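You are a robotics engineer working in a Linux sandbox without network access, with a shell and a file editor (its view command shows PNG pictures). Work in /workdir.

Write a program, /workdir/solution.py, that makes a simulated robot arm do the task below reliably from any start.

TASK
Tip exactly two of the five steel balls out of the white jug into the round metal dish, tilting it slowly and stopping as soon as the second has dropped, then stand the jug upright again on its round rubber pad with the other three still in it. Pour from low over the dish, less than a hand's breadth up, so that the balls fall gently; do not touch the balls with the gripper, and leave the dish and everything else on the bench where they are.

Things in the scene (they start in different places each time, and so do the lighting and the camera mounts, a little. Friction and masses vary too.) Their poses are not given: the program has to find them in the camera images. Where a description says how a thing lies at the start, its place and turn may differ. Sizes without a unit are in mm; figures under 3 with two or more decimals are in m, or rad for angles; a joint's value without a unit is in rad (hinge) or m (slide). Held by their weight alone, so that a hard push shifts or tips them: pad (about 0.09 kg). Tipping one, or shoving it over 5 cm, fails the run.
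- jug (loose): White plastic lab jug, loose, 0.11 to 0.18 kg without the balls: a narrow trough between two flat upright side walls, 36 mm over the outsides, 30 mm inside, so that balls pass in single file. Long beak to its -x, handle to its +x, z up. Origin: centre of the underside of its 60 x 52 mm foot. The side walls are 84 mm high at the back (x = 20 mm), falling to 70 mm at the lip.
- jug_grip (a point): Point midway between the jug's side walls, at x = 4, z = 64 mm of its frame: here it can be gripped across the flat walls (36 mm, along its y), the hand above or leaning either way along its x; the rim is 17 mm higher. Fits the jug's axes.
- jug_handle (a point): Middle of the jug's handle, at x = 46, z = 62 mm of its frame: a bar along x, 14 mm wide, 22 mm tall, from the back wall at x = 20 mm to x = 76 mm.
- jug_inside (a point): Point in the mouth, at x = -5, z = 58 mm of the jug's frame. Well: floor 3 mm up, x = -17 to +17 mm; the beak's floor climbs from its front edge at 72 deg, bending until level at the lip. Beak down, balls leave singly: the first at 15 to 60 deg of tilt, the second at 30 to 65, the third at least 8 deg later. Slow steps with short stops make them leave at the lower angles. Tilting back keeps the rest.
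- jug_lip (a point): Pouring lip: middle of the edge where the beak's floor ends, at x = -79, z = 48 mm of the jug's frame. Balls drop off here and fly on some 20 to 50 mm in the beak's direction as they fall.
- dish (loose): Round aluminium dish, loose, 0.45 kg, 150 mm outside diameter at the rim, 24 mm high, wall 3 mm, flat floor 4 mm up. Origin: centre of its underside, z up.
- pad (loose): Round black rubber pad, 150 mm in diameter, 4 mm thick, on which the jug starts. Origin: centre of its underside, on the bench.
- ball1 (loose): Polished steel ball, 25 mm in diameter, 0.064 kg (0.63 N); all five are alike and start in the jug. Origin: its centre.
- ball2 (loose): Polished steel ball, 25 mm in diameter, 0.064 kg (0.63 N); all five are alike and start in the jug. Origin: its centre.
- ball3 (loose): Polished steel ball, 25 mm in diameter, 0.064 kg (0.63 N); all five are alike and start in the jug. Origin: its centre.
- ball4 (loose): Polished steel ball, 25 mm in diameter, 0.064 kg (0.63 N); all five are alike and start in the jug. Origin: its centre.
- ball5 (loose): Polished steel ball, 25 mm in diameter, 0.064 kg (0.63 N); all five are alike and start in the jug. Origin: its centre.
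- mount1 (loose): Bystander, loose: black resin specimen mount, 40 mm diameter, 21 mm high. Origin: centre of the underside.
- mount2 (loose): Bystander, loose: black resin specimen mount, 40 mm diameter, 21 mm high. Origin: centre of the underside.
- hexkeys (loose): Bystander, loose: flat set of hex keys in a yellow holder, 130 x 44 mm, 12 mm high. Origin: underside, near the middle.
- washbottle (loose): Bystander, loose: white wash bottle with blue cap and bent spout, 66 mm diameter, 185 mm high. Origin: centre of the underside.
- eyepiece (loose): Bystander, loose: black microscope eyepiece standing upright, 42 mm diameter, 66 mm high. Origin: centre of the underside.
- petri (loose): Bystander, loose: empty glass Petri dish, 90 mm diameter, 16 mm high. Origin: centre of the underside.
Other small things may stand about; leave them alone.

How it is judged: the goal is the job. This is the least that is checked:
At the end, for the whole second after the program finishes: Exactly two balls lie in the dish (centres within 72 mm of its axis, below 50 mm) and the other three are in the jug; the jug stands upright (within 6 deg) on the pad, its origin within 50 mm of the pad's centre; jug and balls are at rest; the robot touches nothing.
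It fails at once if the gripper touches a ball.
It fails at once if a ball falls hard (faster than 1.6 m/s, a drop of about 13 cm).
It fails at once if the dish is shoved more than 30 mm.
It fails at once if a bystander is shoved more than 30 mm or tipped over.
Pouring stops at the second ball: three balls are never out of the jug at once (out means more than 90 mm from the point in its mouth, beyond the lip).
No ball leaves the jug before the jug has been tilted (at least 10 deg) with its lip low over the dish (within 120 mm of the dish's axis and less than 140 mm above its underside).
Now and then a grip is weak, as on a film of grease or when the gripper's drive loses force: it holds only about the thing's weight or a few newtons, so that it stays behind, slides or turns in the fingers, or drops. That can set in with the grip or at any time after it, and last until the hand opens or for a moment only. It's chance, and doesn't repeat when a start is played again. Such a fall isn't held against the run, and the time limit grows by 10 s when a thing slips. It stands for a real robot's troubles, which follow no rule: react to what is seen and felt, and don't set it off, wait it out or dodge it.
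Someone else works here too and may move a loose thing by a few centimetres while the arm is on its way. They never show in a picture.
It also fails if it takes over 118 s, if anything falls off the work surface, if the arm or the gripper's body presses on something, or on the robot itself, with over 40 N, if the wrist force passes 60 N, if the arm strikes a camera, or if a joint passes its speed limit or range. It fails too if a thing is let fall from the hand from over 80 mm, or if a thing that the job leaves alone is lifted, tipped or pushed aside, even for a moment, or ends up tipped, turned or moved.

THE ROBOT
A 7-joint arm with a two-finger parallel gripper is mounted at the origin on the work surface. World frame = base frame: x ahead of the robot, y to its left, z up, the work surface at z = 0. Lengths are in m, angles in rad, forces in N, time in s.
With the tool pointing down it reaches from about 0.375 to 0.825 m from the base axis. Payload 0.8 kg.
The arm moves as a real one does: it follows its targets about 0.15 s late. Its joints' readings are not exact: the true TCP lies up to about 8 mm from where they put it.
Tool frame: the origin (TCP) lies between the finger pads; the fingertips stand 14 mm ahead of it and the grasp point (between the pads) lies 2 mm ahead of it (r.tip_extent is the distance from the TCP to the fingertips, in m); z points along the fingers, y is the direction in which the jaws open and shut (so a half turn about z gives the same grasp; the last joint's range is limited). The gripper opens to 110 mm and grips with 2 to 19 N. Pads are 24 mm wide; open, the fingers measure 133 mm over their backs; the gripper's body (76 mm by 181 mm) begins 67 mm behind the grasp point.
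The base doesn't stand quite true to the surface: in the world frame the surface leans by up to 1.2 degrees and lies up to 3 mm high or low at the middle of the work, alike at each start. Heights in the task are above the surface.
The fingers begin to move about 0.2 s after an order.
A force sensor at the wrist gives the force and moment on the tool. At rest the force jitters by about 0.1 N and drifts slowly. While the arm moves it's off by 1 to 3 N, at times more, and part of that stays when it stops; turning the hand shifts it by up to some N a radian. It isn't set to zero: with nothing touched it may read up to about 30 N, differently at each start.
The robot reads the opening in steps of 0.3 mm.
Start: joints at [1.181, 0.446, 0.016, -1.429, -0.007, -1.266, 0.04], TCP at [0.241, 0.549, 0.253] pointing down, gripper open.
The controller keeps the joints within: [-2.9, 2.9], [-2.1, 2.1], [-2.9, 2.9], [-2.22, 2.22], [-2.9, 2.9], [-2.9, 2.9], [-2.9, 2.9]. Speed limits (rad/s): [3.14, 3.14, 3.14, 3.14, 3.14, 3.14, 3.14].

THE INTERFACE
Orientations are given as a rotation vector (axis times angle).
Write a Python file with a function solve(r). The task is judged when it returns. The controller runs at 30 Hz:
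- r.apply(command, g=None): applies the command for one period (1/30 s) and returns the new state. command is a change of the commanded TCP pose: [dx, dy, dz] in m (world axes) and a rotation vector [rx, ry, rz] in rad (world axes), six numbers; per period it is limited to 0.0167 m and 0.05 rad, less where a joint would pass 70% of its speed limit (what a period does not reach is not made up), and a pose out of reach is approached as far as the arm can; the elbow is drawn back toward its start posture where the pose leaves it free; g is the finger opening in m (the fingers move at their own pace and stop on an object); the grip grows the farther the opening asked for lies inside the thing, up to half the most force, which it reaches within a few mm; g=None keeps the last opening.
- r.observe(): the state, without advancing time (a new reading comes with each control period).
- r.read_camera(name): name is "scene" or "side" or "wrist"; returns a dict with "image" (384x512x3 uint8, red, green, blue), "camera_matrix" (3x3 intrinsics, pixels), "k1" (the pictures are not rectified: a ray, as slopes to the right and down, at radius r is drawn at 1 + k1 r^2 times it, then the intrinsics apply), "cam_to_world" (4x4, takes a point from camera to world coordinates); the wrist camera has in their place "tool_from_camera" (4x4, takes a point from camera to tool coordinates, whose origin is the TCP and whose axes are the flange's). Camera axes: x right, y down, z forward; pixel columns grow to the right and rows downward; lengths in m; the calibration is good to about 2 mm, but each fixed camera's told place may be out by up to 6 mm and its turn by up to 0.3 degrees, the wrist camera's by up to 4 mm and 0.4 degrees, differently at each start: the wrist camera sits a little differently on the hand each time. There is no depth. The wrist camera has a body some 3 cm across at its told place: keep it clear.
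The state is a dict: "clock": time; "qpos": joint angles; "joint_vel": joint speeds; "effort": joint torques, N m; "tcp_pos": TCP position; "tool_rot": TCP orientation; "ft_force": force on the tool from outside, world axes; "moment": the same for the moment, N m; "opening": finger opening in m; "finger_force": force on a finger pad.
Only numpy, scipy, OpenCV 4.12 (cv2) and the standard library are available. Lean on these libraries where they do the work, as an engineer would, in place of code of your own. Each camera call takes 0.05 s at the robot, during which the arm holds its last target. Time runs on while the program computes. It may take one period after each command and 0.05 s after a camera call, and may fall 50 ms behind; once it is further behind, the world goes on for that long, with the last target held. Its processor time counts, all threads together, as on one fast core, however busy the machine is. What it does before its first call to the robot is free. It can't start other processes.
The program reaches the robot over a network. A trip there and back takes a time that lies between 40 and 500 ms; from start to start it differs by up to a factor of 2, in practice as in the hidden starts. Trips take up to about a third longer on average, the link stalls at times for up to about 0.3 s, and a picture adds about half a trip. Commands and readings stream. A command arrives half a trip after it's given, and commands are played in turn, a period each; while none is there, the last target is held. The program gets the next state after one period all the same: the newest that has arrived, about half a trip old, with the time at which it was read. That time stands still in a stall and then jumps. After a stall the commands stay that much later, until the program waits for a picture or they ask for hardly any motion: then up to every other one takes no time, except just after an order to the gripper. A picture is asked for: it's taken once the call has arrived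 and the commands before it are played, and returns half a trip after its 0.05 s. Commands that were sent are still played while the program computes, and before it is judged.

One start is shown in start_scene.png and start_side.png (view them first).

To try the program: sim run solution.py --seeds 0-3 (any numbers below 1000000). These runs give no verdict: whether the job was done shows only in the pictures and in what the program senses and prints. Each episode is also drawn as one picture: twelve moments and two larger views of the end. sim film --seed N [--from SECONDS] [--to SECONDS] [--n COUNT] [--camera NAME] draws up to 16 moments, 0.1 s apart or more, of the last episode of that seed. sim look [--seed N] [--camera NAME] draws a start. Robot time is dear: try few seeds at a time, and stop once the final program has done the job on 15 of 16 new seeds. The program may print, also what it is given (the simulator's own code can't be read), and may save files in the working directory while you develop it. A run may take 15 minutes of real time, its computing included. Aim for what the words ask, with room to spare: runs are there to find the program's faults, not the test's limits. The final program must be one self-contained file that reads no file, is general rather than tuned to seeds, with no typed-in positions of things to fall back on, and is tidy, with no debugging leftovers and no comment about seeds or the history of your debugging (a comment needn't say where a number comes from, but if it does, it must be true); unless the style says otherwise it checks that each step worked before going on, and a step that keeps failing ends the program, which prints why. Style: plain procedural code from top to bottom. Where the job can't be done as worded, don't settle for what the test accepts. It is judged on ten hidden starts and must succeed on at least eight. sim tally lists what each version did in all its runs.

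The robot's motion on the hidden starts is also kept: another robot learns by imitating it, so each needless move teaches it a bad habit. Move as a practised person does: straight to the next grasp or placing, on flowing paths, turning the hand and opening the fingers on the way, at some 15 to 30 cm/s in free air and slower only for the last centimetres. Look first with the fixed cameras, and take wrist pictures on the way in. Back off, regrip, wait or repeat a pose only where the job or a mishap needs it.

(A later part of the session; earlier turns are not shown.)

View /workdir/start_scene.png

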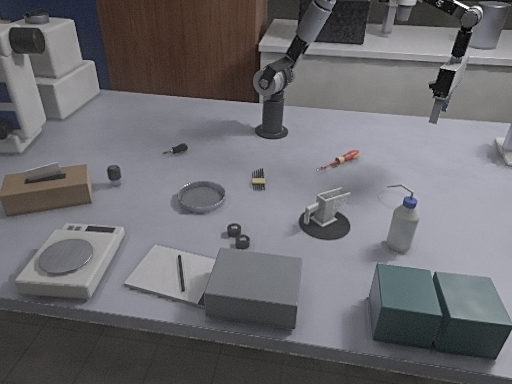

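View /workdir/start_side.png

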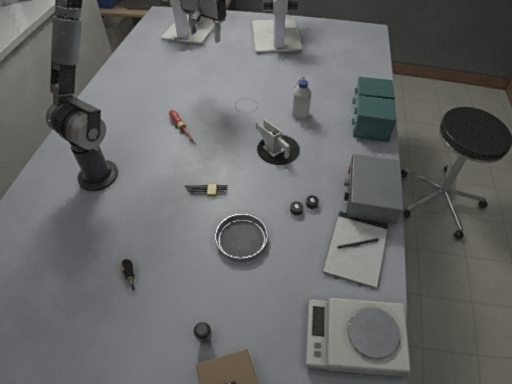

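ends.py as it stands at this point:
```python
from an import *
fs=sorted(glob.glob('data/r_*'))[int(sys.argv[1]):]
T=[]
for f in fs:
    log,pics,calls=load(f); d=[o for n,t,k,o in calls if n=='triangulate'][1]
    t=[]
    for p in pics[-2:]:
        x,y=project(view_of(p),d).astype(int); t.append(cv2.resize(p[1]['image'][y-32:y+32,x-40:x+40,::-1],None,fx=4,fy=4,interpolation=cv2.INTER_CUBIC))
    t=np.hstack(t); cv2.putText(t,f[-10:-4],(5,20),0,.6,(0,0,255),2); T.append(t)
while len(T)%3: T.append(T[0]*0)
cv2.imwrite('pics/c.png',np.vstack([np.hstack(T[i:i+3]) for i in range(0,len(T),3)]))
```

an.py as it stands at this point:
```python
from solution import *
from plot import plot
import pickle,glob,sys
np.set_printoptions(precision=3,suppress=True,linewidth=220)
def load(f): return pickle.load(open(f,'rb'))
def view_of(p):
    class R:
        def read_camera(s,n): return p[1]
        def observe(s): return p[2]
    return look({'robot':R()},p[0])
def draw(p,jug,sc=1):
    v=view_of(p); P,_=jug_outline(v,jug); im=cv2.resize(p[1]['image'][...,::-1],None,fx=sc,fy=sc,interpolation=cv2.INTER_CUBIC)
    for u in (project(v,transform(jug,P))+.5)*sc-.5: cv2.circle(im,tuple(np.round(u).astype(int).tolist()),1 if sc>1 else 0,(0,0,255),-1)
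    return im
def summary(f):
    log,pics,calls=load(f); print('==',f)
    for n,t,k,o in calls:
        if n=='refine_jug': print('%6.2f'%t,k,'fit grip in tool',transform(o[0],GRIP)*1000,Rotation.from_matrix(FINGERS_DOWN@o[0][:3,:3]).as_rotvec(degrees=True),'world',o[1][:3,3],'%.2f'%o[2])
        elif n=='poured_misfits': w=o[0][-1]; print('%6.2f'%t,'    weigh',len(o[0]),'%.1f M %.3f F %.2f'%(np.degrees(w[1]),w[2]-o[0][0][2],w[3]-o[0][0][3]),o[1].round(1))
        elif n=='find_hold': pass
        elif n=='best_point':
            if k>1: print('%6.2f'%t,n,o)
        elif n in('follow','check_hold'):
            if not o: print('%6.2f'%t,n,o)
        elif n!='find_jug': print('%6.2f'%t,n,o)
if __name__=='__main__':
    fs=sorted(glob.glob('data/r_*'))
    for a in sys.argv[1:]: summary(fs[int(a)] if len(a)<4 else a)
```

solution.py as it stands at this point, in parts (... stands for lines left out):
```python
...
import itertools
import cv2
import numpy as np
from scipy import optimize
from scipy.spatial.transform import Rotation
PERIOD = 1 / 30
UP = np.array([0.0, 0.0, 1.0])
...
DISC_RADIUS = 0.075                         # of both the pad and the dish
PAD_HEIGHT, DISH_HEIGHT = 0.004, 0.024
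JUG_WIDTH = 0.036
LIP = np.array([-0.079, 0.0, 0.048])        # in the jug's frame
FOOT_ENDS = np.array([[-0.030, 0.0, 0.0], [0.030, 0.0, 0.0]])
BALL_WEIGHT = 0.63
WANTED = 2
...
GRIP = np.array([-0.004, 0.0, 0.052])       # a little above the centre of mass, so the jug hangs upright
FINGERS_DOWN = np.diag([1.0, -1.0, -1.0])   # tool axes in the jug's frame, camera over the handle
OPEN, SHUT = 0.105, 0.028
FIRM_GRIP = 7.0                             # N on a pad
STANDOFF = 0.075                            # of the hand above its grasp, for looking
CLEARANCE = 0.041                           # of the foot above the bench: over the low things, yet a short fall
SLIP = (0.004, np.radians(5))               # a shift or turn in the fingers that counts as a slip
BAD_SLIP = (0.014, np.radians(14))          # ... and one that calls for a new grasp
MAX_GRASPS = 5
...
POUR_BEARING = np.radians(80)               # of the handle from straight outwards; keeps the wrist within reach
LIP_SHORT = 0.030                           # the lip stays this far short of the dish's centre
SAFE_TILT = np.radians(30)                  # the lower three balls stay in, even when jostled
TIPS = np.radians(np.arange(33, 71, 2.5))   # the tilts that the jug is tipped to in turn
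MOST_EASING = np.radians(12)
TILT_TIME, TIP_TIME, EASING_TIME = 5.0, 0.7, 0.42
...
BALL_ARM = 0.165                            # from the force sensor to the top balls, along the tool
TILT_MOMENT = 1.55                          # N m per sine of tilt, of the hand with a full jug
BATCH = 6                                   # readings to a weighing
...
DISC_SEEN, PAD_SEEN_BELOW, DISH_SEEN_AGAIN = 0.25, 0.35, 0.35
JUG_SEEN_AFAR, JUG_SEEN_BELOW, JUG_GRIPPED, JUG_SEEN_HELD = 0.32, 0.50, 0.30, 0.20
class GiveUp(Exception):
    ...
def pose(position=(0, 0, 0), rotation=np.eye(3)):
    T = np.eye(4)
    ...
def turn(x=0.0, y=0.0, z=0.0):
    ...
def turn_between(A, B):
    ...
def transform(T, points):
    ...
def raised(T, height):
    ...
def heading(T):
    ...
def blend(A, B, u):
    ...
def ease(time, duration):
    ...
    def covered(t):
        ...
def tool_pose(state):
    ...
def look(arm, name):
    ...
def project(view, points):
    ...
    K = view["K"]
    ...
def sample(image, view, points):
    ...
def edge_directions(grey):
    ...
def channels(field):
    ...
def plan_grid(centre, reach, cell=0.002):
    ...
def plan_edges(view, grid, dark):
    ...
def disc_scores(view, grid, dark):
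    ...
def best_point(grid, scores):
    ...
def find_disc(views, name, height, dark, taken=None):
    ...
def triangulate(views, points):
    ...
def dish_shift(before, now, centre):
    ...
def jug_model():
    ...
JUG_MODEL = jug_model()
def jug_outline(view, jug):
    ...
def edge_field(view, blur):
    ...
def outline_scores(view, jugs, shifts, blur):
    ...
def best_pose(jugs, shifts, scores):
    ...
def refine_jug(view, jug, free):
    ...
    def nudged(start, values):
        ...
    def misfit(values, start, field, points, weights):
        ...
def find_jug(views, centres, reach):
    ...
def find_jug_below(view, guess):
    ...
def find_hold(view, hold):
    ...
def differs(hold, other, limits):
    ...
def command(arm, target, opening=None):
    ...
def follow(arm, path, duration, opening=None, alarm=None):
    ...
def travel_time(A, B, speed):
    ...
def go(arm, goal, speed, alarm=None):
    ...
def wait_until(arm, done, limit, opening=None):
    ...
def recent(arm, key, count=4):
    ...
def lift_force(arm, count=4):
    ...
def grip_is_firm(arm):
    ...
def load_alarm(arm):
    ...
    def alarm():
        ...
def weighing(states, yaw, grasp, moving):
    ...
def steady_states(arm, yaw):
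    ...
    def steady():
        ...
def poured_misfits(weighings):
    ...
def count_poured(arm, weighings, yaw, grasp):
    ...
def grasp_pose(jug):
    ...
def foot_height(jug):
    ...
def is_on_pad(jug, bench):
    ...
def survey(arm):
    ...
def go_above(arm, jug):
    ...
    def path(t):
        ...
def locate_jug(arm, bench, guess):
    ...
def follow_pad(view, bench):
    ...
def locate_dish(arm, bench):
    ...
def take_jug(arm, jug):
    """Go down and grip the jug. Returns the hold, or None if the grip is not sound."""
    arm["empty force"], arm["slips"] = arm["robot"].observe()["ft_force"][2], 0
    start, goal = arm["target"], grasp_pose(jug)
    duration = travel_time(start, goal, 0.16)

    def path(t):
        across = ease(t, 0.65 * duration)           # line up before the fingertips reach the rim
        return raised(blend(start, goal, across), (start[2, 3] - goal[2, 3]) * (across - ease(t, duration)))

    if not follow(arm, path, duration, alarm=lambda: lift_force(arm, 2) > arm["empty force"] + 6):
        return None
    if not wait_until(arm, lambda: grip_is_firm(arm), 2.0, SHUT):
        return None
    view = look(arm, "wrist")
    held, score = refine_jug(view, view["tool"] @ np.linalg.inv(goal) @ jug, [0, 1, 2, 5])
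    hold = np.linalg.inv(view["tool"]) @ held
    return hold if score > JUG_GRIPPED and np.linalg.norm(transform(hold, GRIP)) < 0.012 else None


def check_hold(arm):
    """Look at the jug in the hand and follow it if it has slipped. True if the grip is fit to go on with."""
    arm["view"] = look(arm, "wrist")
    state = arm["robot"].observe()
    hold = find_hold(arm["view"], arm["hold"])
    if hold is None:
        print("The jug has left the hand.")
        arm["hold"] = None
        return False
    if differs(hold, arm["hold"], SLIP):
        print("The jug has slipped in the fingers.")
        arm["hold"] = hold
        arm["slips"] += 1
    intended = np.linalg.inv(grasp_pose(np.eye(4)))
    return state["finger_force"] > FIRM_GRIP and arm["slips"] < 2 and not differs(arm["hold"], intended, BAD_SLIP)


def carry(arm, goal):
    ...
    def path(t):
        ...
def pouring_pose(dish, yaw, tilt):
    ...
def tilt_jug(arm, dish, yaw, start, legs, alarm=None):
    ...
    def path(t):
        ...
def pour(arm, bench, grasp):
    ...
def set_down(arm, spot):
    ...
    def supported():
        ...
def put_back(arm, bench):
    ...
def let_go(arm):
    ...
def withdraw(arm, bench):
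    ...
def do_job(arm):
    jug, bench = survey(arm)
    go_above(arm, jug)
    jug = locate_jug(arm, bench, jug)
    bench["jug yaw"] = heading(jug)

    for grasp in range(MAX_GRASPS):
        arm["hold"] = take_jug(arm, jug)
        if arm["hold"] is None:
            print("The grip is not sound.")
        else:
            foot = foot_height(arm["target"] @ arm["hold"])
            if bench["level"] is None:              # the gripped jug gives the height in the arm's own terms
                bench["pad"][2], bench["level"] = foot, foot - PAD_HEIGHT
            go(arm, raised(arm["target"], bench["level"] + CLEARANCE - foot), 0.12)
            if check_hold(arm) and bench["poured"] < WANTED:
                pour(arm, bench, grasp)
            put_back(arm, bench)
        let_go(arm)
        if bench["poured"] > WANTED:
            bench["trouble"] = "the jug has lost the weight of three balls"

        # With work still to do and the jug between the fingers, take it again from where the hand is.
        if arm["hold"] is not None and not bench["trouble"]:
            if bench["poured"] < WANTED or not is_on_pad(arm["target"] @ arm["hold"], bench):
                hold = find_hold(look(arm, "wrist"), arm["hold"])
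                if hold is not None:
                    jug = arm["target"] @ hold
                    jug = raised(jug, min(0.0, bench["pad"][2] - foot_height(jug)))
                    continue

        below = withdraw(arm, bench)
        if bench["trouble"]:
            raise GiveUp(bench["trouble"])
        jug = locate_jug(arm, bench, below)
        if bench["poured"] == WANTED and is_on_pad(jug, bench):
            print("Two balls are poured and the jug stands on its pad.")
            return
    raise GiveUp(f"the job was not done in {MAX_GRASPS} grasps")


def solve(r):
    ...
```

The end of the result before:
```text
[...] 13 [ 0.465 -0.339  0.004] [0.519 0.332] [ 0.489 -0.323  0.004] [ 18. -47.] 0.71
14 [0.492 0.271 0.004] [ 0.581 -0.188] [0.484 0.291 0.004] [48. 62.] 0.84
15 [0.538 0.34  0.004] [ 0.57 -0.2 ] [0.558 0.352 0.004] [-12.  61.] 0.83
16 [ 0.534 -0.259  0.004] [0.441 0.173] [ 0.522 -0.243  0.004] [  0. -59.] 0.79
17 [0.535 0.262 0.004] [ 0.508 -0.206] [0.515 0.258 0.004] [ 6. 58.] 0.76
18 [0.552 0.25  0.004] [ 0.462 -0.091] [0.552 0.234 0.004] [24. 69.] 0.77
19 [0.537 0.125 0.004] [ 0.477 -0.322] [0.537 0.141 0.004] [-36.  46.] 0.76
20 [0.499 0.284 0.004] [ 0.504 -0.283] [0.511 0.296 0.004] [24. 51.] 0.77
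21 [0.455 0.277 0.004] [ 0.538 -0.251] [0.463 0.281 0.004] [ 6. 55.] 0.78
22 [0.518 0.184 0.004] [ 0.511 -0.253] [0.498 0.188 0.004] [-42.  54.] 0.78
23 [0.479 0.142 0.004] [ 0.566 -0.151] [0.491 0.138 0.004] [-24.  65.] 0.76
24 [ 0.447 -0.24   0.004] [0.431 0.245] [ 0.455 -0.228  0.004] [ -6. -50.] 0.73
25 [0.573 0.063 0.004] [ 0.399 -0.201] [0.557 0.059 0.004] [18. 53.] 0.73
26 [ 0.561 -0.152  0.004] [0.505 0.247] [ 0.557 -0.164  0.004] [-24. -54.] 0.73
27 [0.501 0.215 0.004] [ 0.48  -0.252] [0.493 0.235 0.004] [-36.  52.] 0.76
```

```bash
cd /workdir; python3 - <<'E'
s=open('solution.py').read()
def rep(a,b):
    global s
    assert s.count(a)==1,(s.count(a),a); s=s.replace(a,b)
rep("< 0.012 else None","< 0.015 else None")
rep('''    intended = np.linalg.inv(grasp_pose(np.eye(4)))
''','')
rep('differs(arm["hold"], intended, BAD_SLIP)','differs(hold, arm["first hold"], BAD_SLIP)')
rep('arm["hold"] = take_jug(arm, jug)','arm["hold"] = arm["first hold"] = take_jug(arm, jug)')
open('solution.py','w').write(s)
E
cat solution.py wrap.py > dev.py; sim run dev.py --seeds 0-5 | grep -v drawn; python3 ends.py 11;  python3 an.py 11 12 13 14 15 16 | grep -v triang
```

View /workdir/pics/c.png

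```text
seed 0: ran (35.18 s, 1.33 s of it while the program computed)
  peaks (forces smoothed over 0.04 s; joint_speed as a share of its limit): {'wrist_N': 6.58, 'joint_speed': 0.42}
  printed:
    Two balls are poured and the jug stands on its pad.
    data/r_1799223249831.pkl
seed 1: ran (32.39 s, 1.27 s of it while the program computed)
  peaks (forces smoothed over 0.04 s; joint_speed as a share of its limit): {'wrist_N': 5.36, 'joint_speed': 0.37}
  printed:
    Two balls are poured and the jug stands on its pad.
    data/r_1799223245830.pkl
seed 2: ran (32.62 s, 1.3 s of it while the program computed)
  peaks (forces smoothed over 0.04 s; joint_speed as a share of its limit): {'wrist_N': 6.68, 'joint_speed': 0.47}
  printed:
    Two balls are poured and the jug stands on its pad.
    data/r_1799223250323.pkl
seed 3: ran (31.87 s, 1.32 s of it while the program computed)
  peaks (forces smoothed over 0.04 s; joint_speed as a share of its limit): {'wrist_N': 4.95, 'joint_speed': 0.39}
  printed:
    Two balls are poured and the jug stands on its pad.
    data/r_1799223245933.pkl
seed 4: ran (31.32 s, 1.08 s of it while the program computed)
  peaks (forces smoothed over 0.04 s; joint_speed as a share of its limit): {'wrist_N': 6.55, 'joint_speed': 0.34}
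  printed:
    Two balls are poured and the jug stands on its pad.
    data/r_1799223284917.pkl
seed 5: ran (29.64 s, 1.21 s of it while the program computed)
  peaks (forces smoothed over 0.04 s; joint_speed as a share of its limit): {'wrist_N': 9.47, 'joint_speed': 0.31}
  printed:
    Two balls are poured and the jug stands on its pad.
    data/r_1799223283489.pkl
6 run
== data/r_1799223245830.pkl
  5.42 2 fit grip in tool [ 3.104 -6.761 69.179] [-0.007  0.102  0.824] world [ 0.649 -0.12   0.011] 0.71
  5.42 2 fit grip in tool [ 3.138 -6.735 69.08 ] [-0.007  0.102  0.857] world [ 0.649 -0.12   0.012] 0.71
  5.48 2 fit grip in tool [ 3.153 -6.743 69.077] [-0.007  0.102  0.861] world [ 0.649 -0.12   0.012] 0.71
  5.48 best_point (array([ 0.644, -0.104,  0.011]), np.float32(0.7878089))
  5.48 follow_pad [ 0.644 -0.104  0.012]
  7.99 3 fit grip in tool [-2.986 -3.376  0.103] [-0.     0.     0.275] world [ 0.645 -0.116  0.011] 0.45
  9.12 4 fit grip in tool [-2.875 -3.377  0.127] [ 0.001 -0.268  0.275] world [ 0.646 -0.117  0.049] 0.43
 11.58 5 fit grip in tool [-2.785 -3.377 -0.878] [-0.001  0.498  0.275] world [0.502 0.008 0.051] 0.37
 11.68 5 fit grip in tool [-2.785 -3.377 -0.878] [-0.001  0.498  0.275] world [0.502 0.008 0.051] 0.37
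 12.17 best_point (array([0., 0., 0.]), np.float32(0.8274273))
 12.17 dish_shift (array([0., 0., 0.]), np.float32(0.8274273))
 17.77 7 fit grip in tool [-2.85  -3.377 -0.389] [-0.001  0.223  0.275] world [ 0.506 -0.003  0.065] 0.29
 17.85 7 fit grip in tool [-2.85  -3.377 -0.389] [-0.001  0.223  0.275] world [ 0.506 -0.003  0.065] 0.29
 18.12     weigh 25 30.1 M 0.028 F -0.20 [ 31.1  48.6  69.2 136.4]
 19.74 8 fit grip in tool [-2.933 -3.377 -0.468] [-0.001  0.305  0.275] world [ 0.504 -0.005  0.064] 0.28
 19.87 8 fit grip in tool [-2.933 -3.377 -0.468] [-0.001  0.305  0.275] world [ 0.504 -0.005  0.064] 0.28
 20.07     weigh 26 30.1 M 0.029 F -0.17 [ 31.2  48.8  69.6 137.1]
 21.79 9 fit grip in tool [-2.591 -3.378 -0.986] [ 0.001 -0.286  0.275] world [ 0.503 -0.007  0.064] 0.28
 21.93 9 fit grip in tool [-2.591 -3.378 -0.986] [ 0.001 -0.286  0.275] world [ 0.503 -0.007  0.064] 0.28
 22.19     weigh 27 30.1 M -0.070 F 0.96 [269.5  96.8  39.5  57.1]
 25.23 10 fit grip in tool [-2.665 -3.378 -0.324] [ 0.001 -0.422  0.275] world [ 0.646 -0.103  0.051] 0.41
 25.23 best_point (array([ 0.644, -0.102,  0.011]), np.float32(0.71815515))
 25.23 follow_pad [ 0.644 -0.102  0.011]
 27.82 set_down None
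 28.52 let_go None
 29.98 11 fit grip in tool [-3.371 -5.165 72.189] [-0.009  0.043  0.078] world [ 0.644 -0.1    0.014] 0.70
 29.98 11 fit grip in tool [-3.316 -5.175 72.105] [-0.009  0.043  0.069] world [ 0.644 -0.1    0.014] 0.70
 30.02 11 fit grip in tool [-3.325 -5.198 72.108] [-0.009  0.043  0.059] world [ 0.644 -0.1    0.011] 0.70
 30.02 best_point (array([ 0.638, -0.102,  0.011]), np.float32(0.80679655))
 30.02 follow_pad [ 0.638 -0.102  0.011]
== data/r_1799223245933.pkl
  4.17 2 fit grip in tool [  3.435 -10.777  71.461] [-0.055  0.094  3.038] world [0.545 0.174 0.009] 0.70
  4.17 2 fit grip in tool [  3.399 -10.794  71.56 ] [-0.055  0.094  2.995] world [0.545 0.174 0.009] 0.70
  4.28 2 fit grip in tool [  3.407 -10.785  71.506] [-0.055  0.094  3.042] world [0.545 0.174 0.009] 0.70
  4.28 best_point (array([0.532, 0.184, 0.009]), np.float32(0.8220407))
  4.28 follow_pad [0.532 0.184 0.009]
  6.67 3 fit grip in tool [-2.473 -0.881 -0.262] [-0.     0.    -0.188] world [0.542 0.175 0.009] 0.46
  7.74 4 fit grip in tool [-2.468 -0.881 -0.332] [ 0.     0.066 -0.188] world [0.542 0.174 0.047] 0.46
  9.75 5 fit grip in tool [-2.372 -0.881 -1.054] [ 0.001  0.593 -0.188] world [ 0.5   -0.04   0.049] 0.40
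  9.87 5 fit grip in tool [-2.372 -0.881 -1.054] [ 0.001  0.593 -0.188] world [ 0.5   -0.04   0.049] 0.40
 10.22 best_point (array([0., 0., 0.]), np.float32(0.55731))
 10.22 dish_shift (array([0., 0., 0.]), np.float32(0.55731))
 15.95 7 fit grip in tool [-2.697 -0.882 -0.683] [ 0.002  0.966 -0.188] world [ 0.505 -0.028  0.062] 0.36
 16.06 7 fit grip in tool [-2.697 -0.882 -0.683] [ 0.002  0.966 -0.188] world [ 0.505 -0.028  0.062] 0.36
 16.33     weigh 24 30.1 M -0.044 F 0.02 [ 18.8  35.2  61.2 125.1]
 17.93 8 fit grip in tool [-2.791 -0.883 -0.97 ] [ 0.002  1.192 -0.188] world [ 0.502 -0.028  0.06 ] 0.37
 18.01 8 fit grip in tool [-2.791 -0.883 -0.97 ] [ 0.002  1.192 -0.188] world [ 0.502 -0.028  0.06 ] 0.37
 18.27     weigh 25 30.1 M -0.048 F 0.12 [ 20.6  37.6  61.9 127.4]
 19.90 9 fit grip in tool [-2.715 -0.882 -0.637] [ 0.002  0.951 -0.188] world [ 0.502 -0.027  0.059] 0.37
 20.01 9 fit grip in tool [-2.715 -0.882 -0.637] [ 0.002  0.951 -0.188] world [ 0.502 -0.027  0.059] 0.37
 20.27     weigh 26 30.1 M -0.049 F -0.30 [ 22.1  38.6  64.1 128.2]
 21.88 10 fit grip in tool [-3.086 -0.883 -1.265] [ 0.     0.194 -0.188] world [ 0.502 -0.027  0.06 ] 0.39
 21.98 10 fit grip in tool [-3.086 -0.883 -1.265] [ 0.     0.194 -0.188] world [ 0.502 -0.027  0.06 ] 0.39
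 22.23     weigh 27 30.1 M -0.153 F 1.01 [303.2 108.5  32.4  48.9]
 24.87 11 fit grip in tool [-2.497 -0.882 -0.954] [-0.001 -0.4   -0.188] world [0.533 0.184 0.049] 0.47
 24.87 best_point (array([0.528, 0.182, 0.009]), np.float32(0.72879565))
 24.87 follow_pad [0.528 0.182 0.009]
 27.62 set_down None
 28.23 let_go None
 29.61 12 fit grip in tool [-0.894 -1.913 70.577] [0.004 0.016 0.212] world [0.529 0.184 0.009] 0.70
 29.61 12 fit grip in tool [-0.873 -1.915 70.402] [0.004 0.016 0.195] world [0.529 0.184 0.014] 0.70
 29.66 12 fit grip in tool [-0.922 -1.903 70.565] [0.004 0.016 0.2  ] world [0.529 0.184 0.014] 0.70
 29.66 best_point (array([0.528, 0.182, 0.009]), np.float32(0.78584576))
 29.66 follow_pad [0.528 0.182 0.009]
== data/r_1799223249831.pkl
  4.88 2 fit grip in tool [-13.133 -11.895  83.605] [-0.022  0.042 -2.657] world [ 0.603  0.128 -0.003] 0.64
  4.88 2 fit grip in tool [-13.18  -11.879  83.685] [-0.022  0.042 -2.643] world [ 0.603  0.128 -0.003] 0.64
  4.94 2 fit grip in tool [-13.05  -11.913  83.329] [-0.022  0.042 -2.63 ] world [ 0.604  0.128 -0.003] 0.64
  4.94 best_point (array([0.593, 0.111, 0.011]), np.float32(0.6974412))
  4.94 follow_pad [ 0.593  0.111 -0.003]
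  7.61 3 fit grip in tool [  5.08    0.215 -14.072] [0.    0.    0.052] world [0.603 0.122 0.012] 0.42
  8.68 4 fit grip in tool [  5.418   0.214 -14.321] [-0.     0.947  0.052] world [0.604 0.123 0.049] 0.41
 11.86 5 fit grip in tool [  5.352   0.215 -13.448] [-0.001  1.107  0.052] world [ 0.505 -0.14   0.05 ] 0.38
 11.97 5 fit grip in tool [  5.414   0.214 -13.479] [-0.001  1.128  0.052] world [ 0.505 -0.14   0.05 ] 0.38
 12.44 best_point (array([0., 0., 0.]), np.float32(0.76185584))
 12.44 dish_shift (array([0., 0., 0.]), np.float32(0.76185584))
 18.02 7 fit grip in tool [  5.254   0.215 -13.31 ] [-0.     0.982  0.052] world [ 0.511 -0.128  0.063] 0.37
 18.15 7 fit grip in tool [  5.237   0.215 -13.315] [-0.     0.997  0.052] world [ 0.511 -0.128  0.063] 0.37
 18.48     weigh 24 30.1 M 0.139 F 0.45 [ 16.5  30.8  56.5 119.8]
 20.18 8 fit grip in tool [  5.253   0.215 -13.297] [-0.     1.008  0.052] world [ 0.511 -0.127  0.062] 0.36
 20.30 8 fit grip in tool [  5.123   0.215 -13.699] [-0.001  1.289  0.052] world [ 0.51  -0.128  0.062] 0.36
 20.61     weigh 25 30.1 M 0.128 F 0.33 [ 17.8  32.   57.2 120.7]
 22.15 9 fit grip in tool [  5.116   0.215 -13.735] [-0.001  1.314  0.052] world [ 0.508 -0.124  0.06 ] 0.37
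 22.38 9 fit grip in tool [  5.068   0.215 -13.692] [-0.001  1.331  0.052] world [ 0.508 -0.124  0.06 ] 0.37
 22.65     weigh 26 30.1 M 0.127 F 0.32 [ 18.5  32.8  57.7 121.4]
 24.42 10 fit grip in tool [  4.58    0.215 -12.257] [ 0.    -0.188  0.052] world [ 0.51  -0.127  0.061] 0.36
 24.48 10 fit grip in tool [  4.613   0.215 -12.292] [ 0.    -0.16   0.052] world [ 0.51  -0.127  0.061] 0.36
 24.77     weigh 27 30.1 M 0.022 F 1.74 [323.1 117.5  30.6  45.4]
 28.78 11 fit grip in tool [  4.563   0.215 -13.344] [ 0.    -0.211  0.052] world [0.593 0.113 0.05 ] 0.42
 28.78 best_point (array([0.593, 0.109, 0.011]), np.float32(0.6579505))
 28.78 follow_pad [0.593 0.109 0.011]
 30.36 set_down None
 31.12 let_go None
 32.80 12 fit grip in tool [ 1.399  1.116 86.298] [ 0.08   0.083 -0.869] world [ 0.591  0.112 -0.   ] 0.65
 32.80 12 fit grip in tool [ 4.01   0.238 73.841] [0.081 0.082 0.292] world [0.592 0.11  0.011] 0.69
 32.85 12 fit grip in tool [ 2.115  1.616 81.357] [0.08  0.082 0.048] world [0.59  0.112 0.005] 0.64
 32.85 best_point (array([0.593, 0.107, 0.011]), np.float32(0.8240146))
 32.85 follow_pad [0.593 0.107 0.011]
== data/r_1799223250323.pkl
  4.33 2 fit grip in tool [-7.056 -2.229 75.571] [-0.04  0.04 -2.24] world [0.543 0.162 0.005] 0.70
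  4.33 2 fit grip in tool [-6.732 -2.375 74.617] [-0.04   0.04  -2.256] world [0.544 0.162 0.006] 0.69
  4.36 2 fit grip in tool [-6.982 -2.278 75.415] [-0.04   0.04  -2.237] world [0.543 0.162 0.005] 0.70
  4.36 best_point (array([0.551, 0.153, 0.007]), np.float32(0.8974545))
  4.36 follow_pad [0.551 0.153 0.005]
  6.99 3 fit grip in tool [ 0.691 -0.403 -1.885] [ 0.    0.   -0.15] world [0.542 0.16  0.007] 0.46
  8.12 4 fit grip in tool [ 0.555 -0.403 -2.218] [ 0.001  0.567 -0.15 ] world [0.544 0.162 0.045] 0.46
 10.82 5 fit grip in tool [ 0.527 -0.403 -1.882] [ 0.001  0.469 -0.15 ] world [ 0.468 -0.165  0.046] 0.38
 10.92 5 fit grip in tool [ 0.527 -0.403 -1.882] [ 0.001  0.469 -0.15 ] world [ 0.468 -0.165  0.046] 0.38
 11.39 best_point (array([0., 0., 0.]), np.float32(0.62653404))
 11.39 dish_shift (array([0., 0., 0.]), np.float32(0.62653404))
 16.79 7 fit grip in tool [ 0.302 -0.404 -1.411] [ 0.001  0.531 -0.15 ] world [ 0.476 -0.155  0.059] 0.37
 17.02 7 fit grip in tool [ 0.299 -0.404 -1.447] [ 0.001  0.528 -0.15 ] world [ 0.476 -0.155  0.059] 0.37
 17.30     weigh 24 30.1 M -0.085 F -0.40 [ 18.8  35.2  56.4 122. ]
 18.97 8 fit grip in tool [ 0.314 -0.404 -1.467] [ 0.001  0.563 -0.15 ] world [ 0.475 -0.155  0.058] 0.37
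 18.97 8 fit grip in tool [ 0.245 -0.404 -1.385] [ 0.001  0.516 -0.15 ] world [ 0.475 -0.155  0.058] 0.37
 19.36     weigh 25 30.1 M -0.089 F -0.23 [ 19.1  35.4  56.4 122.4]
 20.99 9 fit grip in tool [ 0.3   -0.404 -1.49 ] [ 0.001  0.547 -0.15 ] world [ 0.474 -0.153  0.057] 0.37
 21.07 9 fit grip in tool [ 0.301 -0.404 -1.477] [ 0.001  0.444 -0.15 ] world [ 0.474 -0.153  0.057] 0.37
 21.36     weigh 26 30.1 M -0.087 F -0.12 [ 19.2  35.8  56.5 123.1]
 22.87 10 fit grip in tool [-0.013 -0.405 -1.446] [-0.    -0.013 -0.15 ] world [ 0.474 -0.151  0.057] 0.37
 22.97 10 fit grip in tool [-0.013 -0.405 -1.446] [-0.    -0.013 -0.15 ] world [ 0.474 -0.151  0.057] 0.37
 23.32     weigh 27 30.1 M -0.199 F 1.42 [351.1 133.6  35.1  52. ]
 26.67 11 fit grip in tool [ 0.191 -0.404 -1.88 ] [ 0.     0.247 -0.15 ] world [0.551 0.154 0.047] 0.45
 26.67 best_point (array([0.545, 0.155, 0.007]), np.float32(0.6835925))
 26.67 follow_pad [0.545 0.155 0.007]
 28.19 set_down None
 28.83 let_go None
 30.22 12 fit grip in tool [ 0.014 -0.697 71.91 ] [ 0.069  0.056 -0.008] world [0.544 0.156 0.01 ] 0.69
 30.22 12 fit grip in tool [ 0.051 -0.703 71.894] [0.069 0.056 0.035] world [0.544 0.156 0.007] 0.69
 30.27 12 fit grip in tool [ 0.103 -0.706 71.705] [0.069 0.056 0.014] world [0.544 0.156 0.01 ] 0.69
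 30.27 best_point (array([0.547, 0.151, 0.007]), np.float32(0.88119984))
 30.27 follow_pad [0.547 0.151 0.007]
== data/r_1799223283489.pkl
  5.34 2 fit grip in tool [ 7.346 -9.595 72.325] [-0.05   0.058  0.262] world [ 0.528 -0.21   0.008] 0.73
  5.38 2 fit grip in tool [ 7.352 -9.595 72.356] [-0.05   0.058  0.255] world [ 0.528 -0.21   0.008] 0.73
  5.38 2 fit grip in tool [ 7.355 -9.591 72.3  ] [-0.05   0.058  0.247] world [ 0.528 -0.21   0.008] 0.73
  5.38 best_point (array([ 0.542, -0.232,  0.009]), np.float32(0.83100474))
  5.38 follow_pad [ 0.542 -0.232  0.008]
  7.72 3 fit grip in tool [-2.362 -0.367 -1.164] [ 0.   -0.   -0.49] world [ 0.526 -0.209  0.01 ] 0.44
  8.81 4 fit grip in tool [-2.345 -0.366 -1.619] [ 0.002  0.368 -0.49 ] world [ 0.526 -0.208  0.047] 0.44
 10.83 5 fit grip in tool [-2.284 -0.366 -2.022] [ 0.002  0.451 -0.49 ] world [0.613 0.016 0.05 ] 0.37
 10.93 5 fit grip in tool [-2.284 -0.366 -2.022] [ 0.002  0.451 -0.49 ] world [0.613 0.016 0.05 ] 0.37
 11.25 best_point (array([0., 0., 0.]), np.float32(0.8524398))
 11.25 dish_shift (array([0., 0., 0.]), np.float32(0.8524398))
 16.73 7 fit grip in tool [-2.146 -0.365 -1.998] [ 0.002  0.435 -0.49 ] world [0.617 0.005 0.063] 0.33
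 16.81 7 fit grip in tool [-2.146 -0.365 -1.998] [ 0.002  0.435 -0.49 ] world [0.617 0.005 0.063] 0.33
 17.08     weigh 25 30.2 M 0.022 F 0.08 [ 39.4  57.6  92.7 155.5]
 18.59 8 fit grip in tool [-2.066 -0.364 -1.822] [ 0.001  0.215 -0.49 ] world [0.615 0.003 0.061] 0.33
 18.67 8 fit grip in tool [-2.066 -0.364 -1.822] [ 0.001  0.215 -0.49 ] world [0.615 0.003 0.061] 0.33
 18.93     weigh 26 30.1 M 0.029 F 0.02 [ 41.2  59.7  95.4 158.9]
 20.48 9 fit grip in tool [-1.909 -0.363 -1.949] [ 0.001  0.254 -0.49 ] world [0.614 0.002 0.061] 0.33
 20.57 9 fit grip in tool [-1.909 -0.363 -1.949] [ 0.001  0.254 -0.49 ] world [0.614 0.002 0.061] 0.33
 20.84     weigh 27 30.1 M -0.081 F 1.25 [316.2 125.7  51.1  69.7]
 23.49 10 fit grip in tool [-2.528 -0.368 -1.596] [-0.003 -0.635 -0.49 ] world [ 0.543 -0.232  0.05 ] 0.43
 23.49 best_point (array([ 0.54 , -0.234,  0.009]), np.float32(0.67701423))
 23.49 follow_pad [ 0.54  -0.234  0.009]
 25.55 set_down None
 26.10 let_go None
 27.38 11 fit grip in tool [-3.648 -0.454 70.108] [ 0.016  0.055 -0.149] world [ 0.539 -0.233  0.014] 0.72
 27.38 11 fit grip in tool [-3.774 -0.405 70.52 ] [ 0.016  0.055 -0.15 ] world [ 0.539 -0.233  0.014] 0.72
 27.43 11 fit grip in tool [-3.66  -0.464 70.166] [ 0.016  0.055 -0.139] world [ 0.539 -0.233  0.009] 0.72
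 27.43 best_point (array([ 0.538, -0.232,  0.009]), np.float32(0.8428607))
 27.43 follow_pad [ 0.538 -0.232  0.009]
== data/r_1799223284917.pkl
  5.18 2 fit grip in tool [ 9.322 -5.943 73.381] [-0.043  0.111  0.515] world [ 0.602 -0.184  0.007] 0.74
  5.23 2 fit grip in tool [ 9.363 -5.962 73.199] [-0.043  0.111  0.548] world [ 0.602 -0.184  0.007] 0.74
  5.23 2 fit grip in tool [ 9.383 -5.945 73.157] [-0.043  0.111  0.556] world [ 0.602 -0.184  0.007] 0.74
  5.23 best_point (array([ 0.587, -0.188,  0.008]), np.float32(0.8135725))
  5.23 follow_pad [ 0.587 -0.188  0.007]
  7.37 3 fit grip in tool [-1.976 -0.795 -0.856] [0.    0.    0.314] world [ 0.6   -0.184  0.009] 0.47
  8.32 4 fit grip in tool [-1.984 -0.795 -1.175] [-0.     0.173  0.314] world [ 0.6   -0.183  0.046] 0.48
 10.74 5 fit grip in tool [-1.828 -0.795 -1.432] [-0.001  0.304  0.314] world [0.568 0.169 0.048] 0.35
 10.84 5 fit grip in tool [-1.828 -0.795 -1.432] [-0.001  0.304  0.314] world [0.568 0.169 0.048] 0.35
 11.15 best_point (array([0., 0., 0.]), np.float32(0.4822545))
 11.15 dish_shift (array([0., 0., 0.]), np.float32(0.4822545))
 16.54 7 fit grip in tool [-1.826 -0.795 -1.562] [-0.001  0.313  0.314] world [0.576 0.16  0.062] 0.40
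 16.82     weigh 25 30.2 M -0.037 F -0.23 [ 25.2  38.9  56.8 113.8]
 18.27 8 fit grip in tool [-1.854 -0.795 -1.568] [-0.001  0.326  0.314] world [0.574 0.158 0.06 ] 0.40
 18.41 8 fit grip in tool [-1.854 -0.795 -1.568] [-0.001  0.326  0.314] world [0.574 0.158 0.06 ] 0.40
 18.68     weigh 26 30.1 M -0.045 F -0.19 [ 26.2  39.7  57.8 114.5]
 20.13 9 fit grip in tool [-1.783 -0.796 -1.773] [-0.001  0.375  0.314] world [0.573 0.156 0.06 ] 0.40
 20.39     weigh 27 30.2 M -0.038 F -0.07 [ 26.9  40.4  59.1 115.8]
 21.88 10 fit grip in tool [-1.939 -0.795 -1.855] [ 0.002 -0.605  0.314] world [0.574 0.155 0.061] 0.39
 21.99 10 fit grip in tool [-1.997 -0.794 -1.841] [ 0.002 -0.63   0.314] world [0.574 0.155 0.061] 0.39
 22.42     weigh 28 30.1 M -0.141 F 1.05 [289.9 103.3  35.8  49.2]
 25.43 11 fit grip in tool [-2.057 -0.794 -1.395] [ 0.002 -0.885  0.314] world [ 0.589 -0.187  0.049] 0.46
 25.43 best_point (array([ 0.585, -0.188,  0.008]), np.float32(0.6647276))
 25.43 follow_pad [ 0.585 -0.188  0.008]
 27.52 set_down None
 28.05 let_go None
 29.29 12 fit grip in tool [-3.438 -2.48  72.131] [0.006 0.077 0.12 ] world [ 0.584 -0.186  0.008] 0.73
 29.29 12 fit grip in tool [-3.457 -2.439 72.32 ] [0.006 0.077 0.123] world [ 0.584 -0.186  0.011] 0.73
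 29.38 12 fit grip in tool [-3.457 -2.461 72.2  ] [0.006 0.077 0.122] world [ 0.584 -0.186  0.011] 0.73
 29.38 best_point (array([ 0.585, -0.186,  0.008]), np.float32(0.8166238))
 29.38 follow_pad [ 0.585 -0.186  0.008]
```

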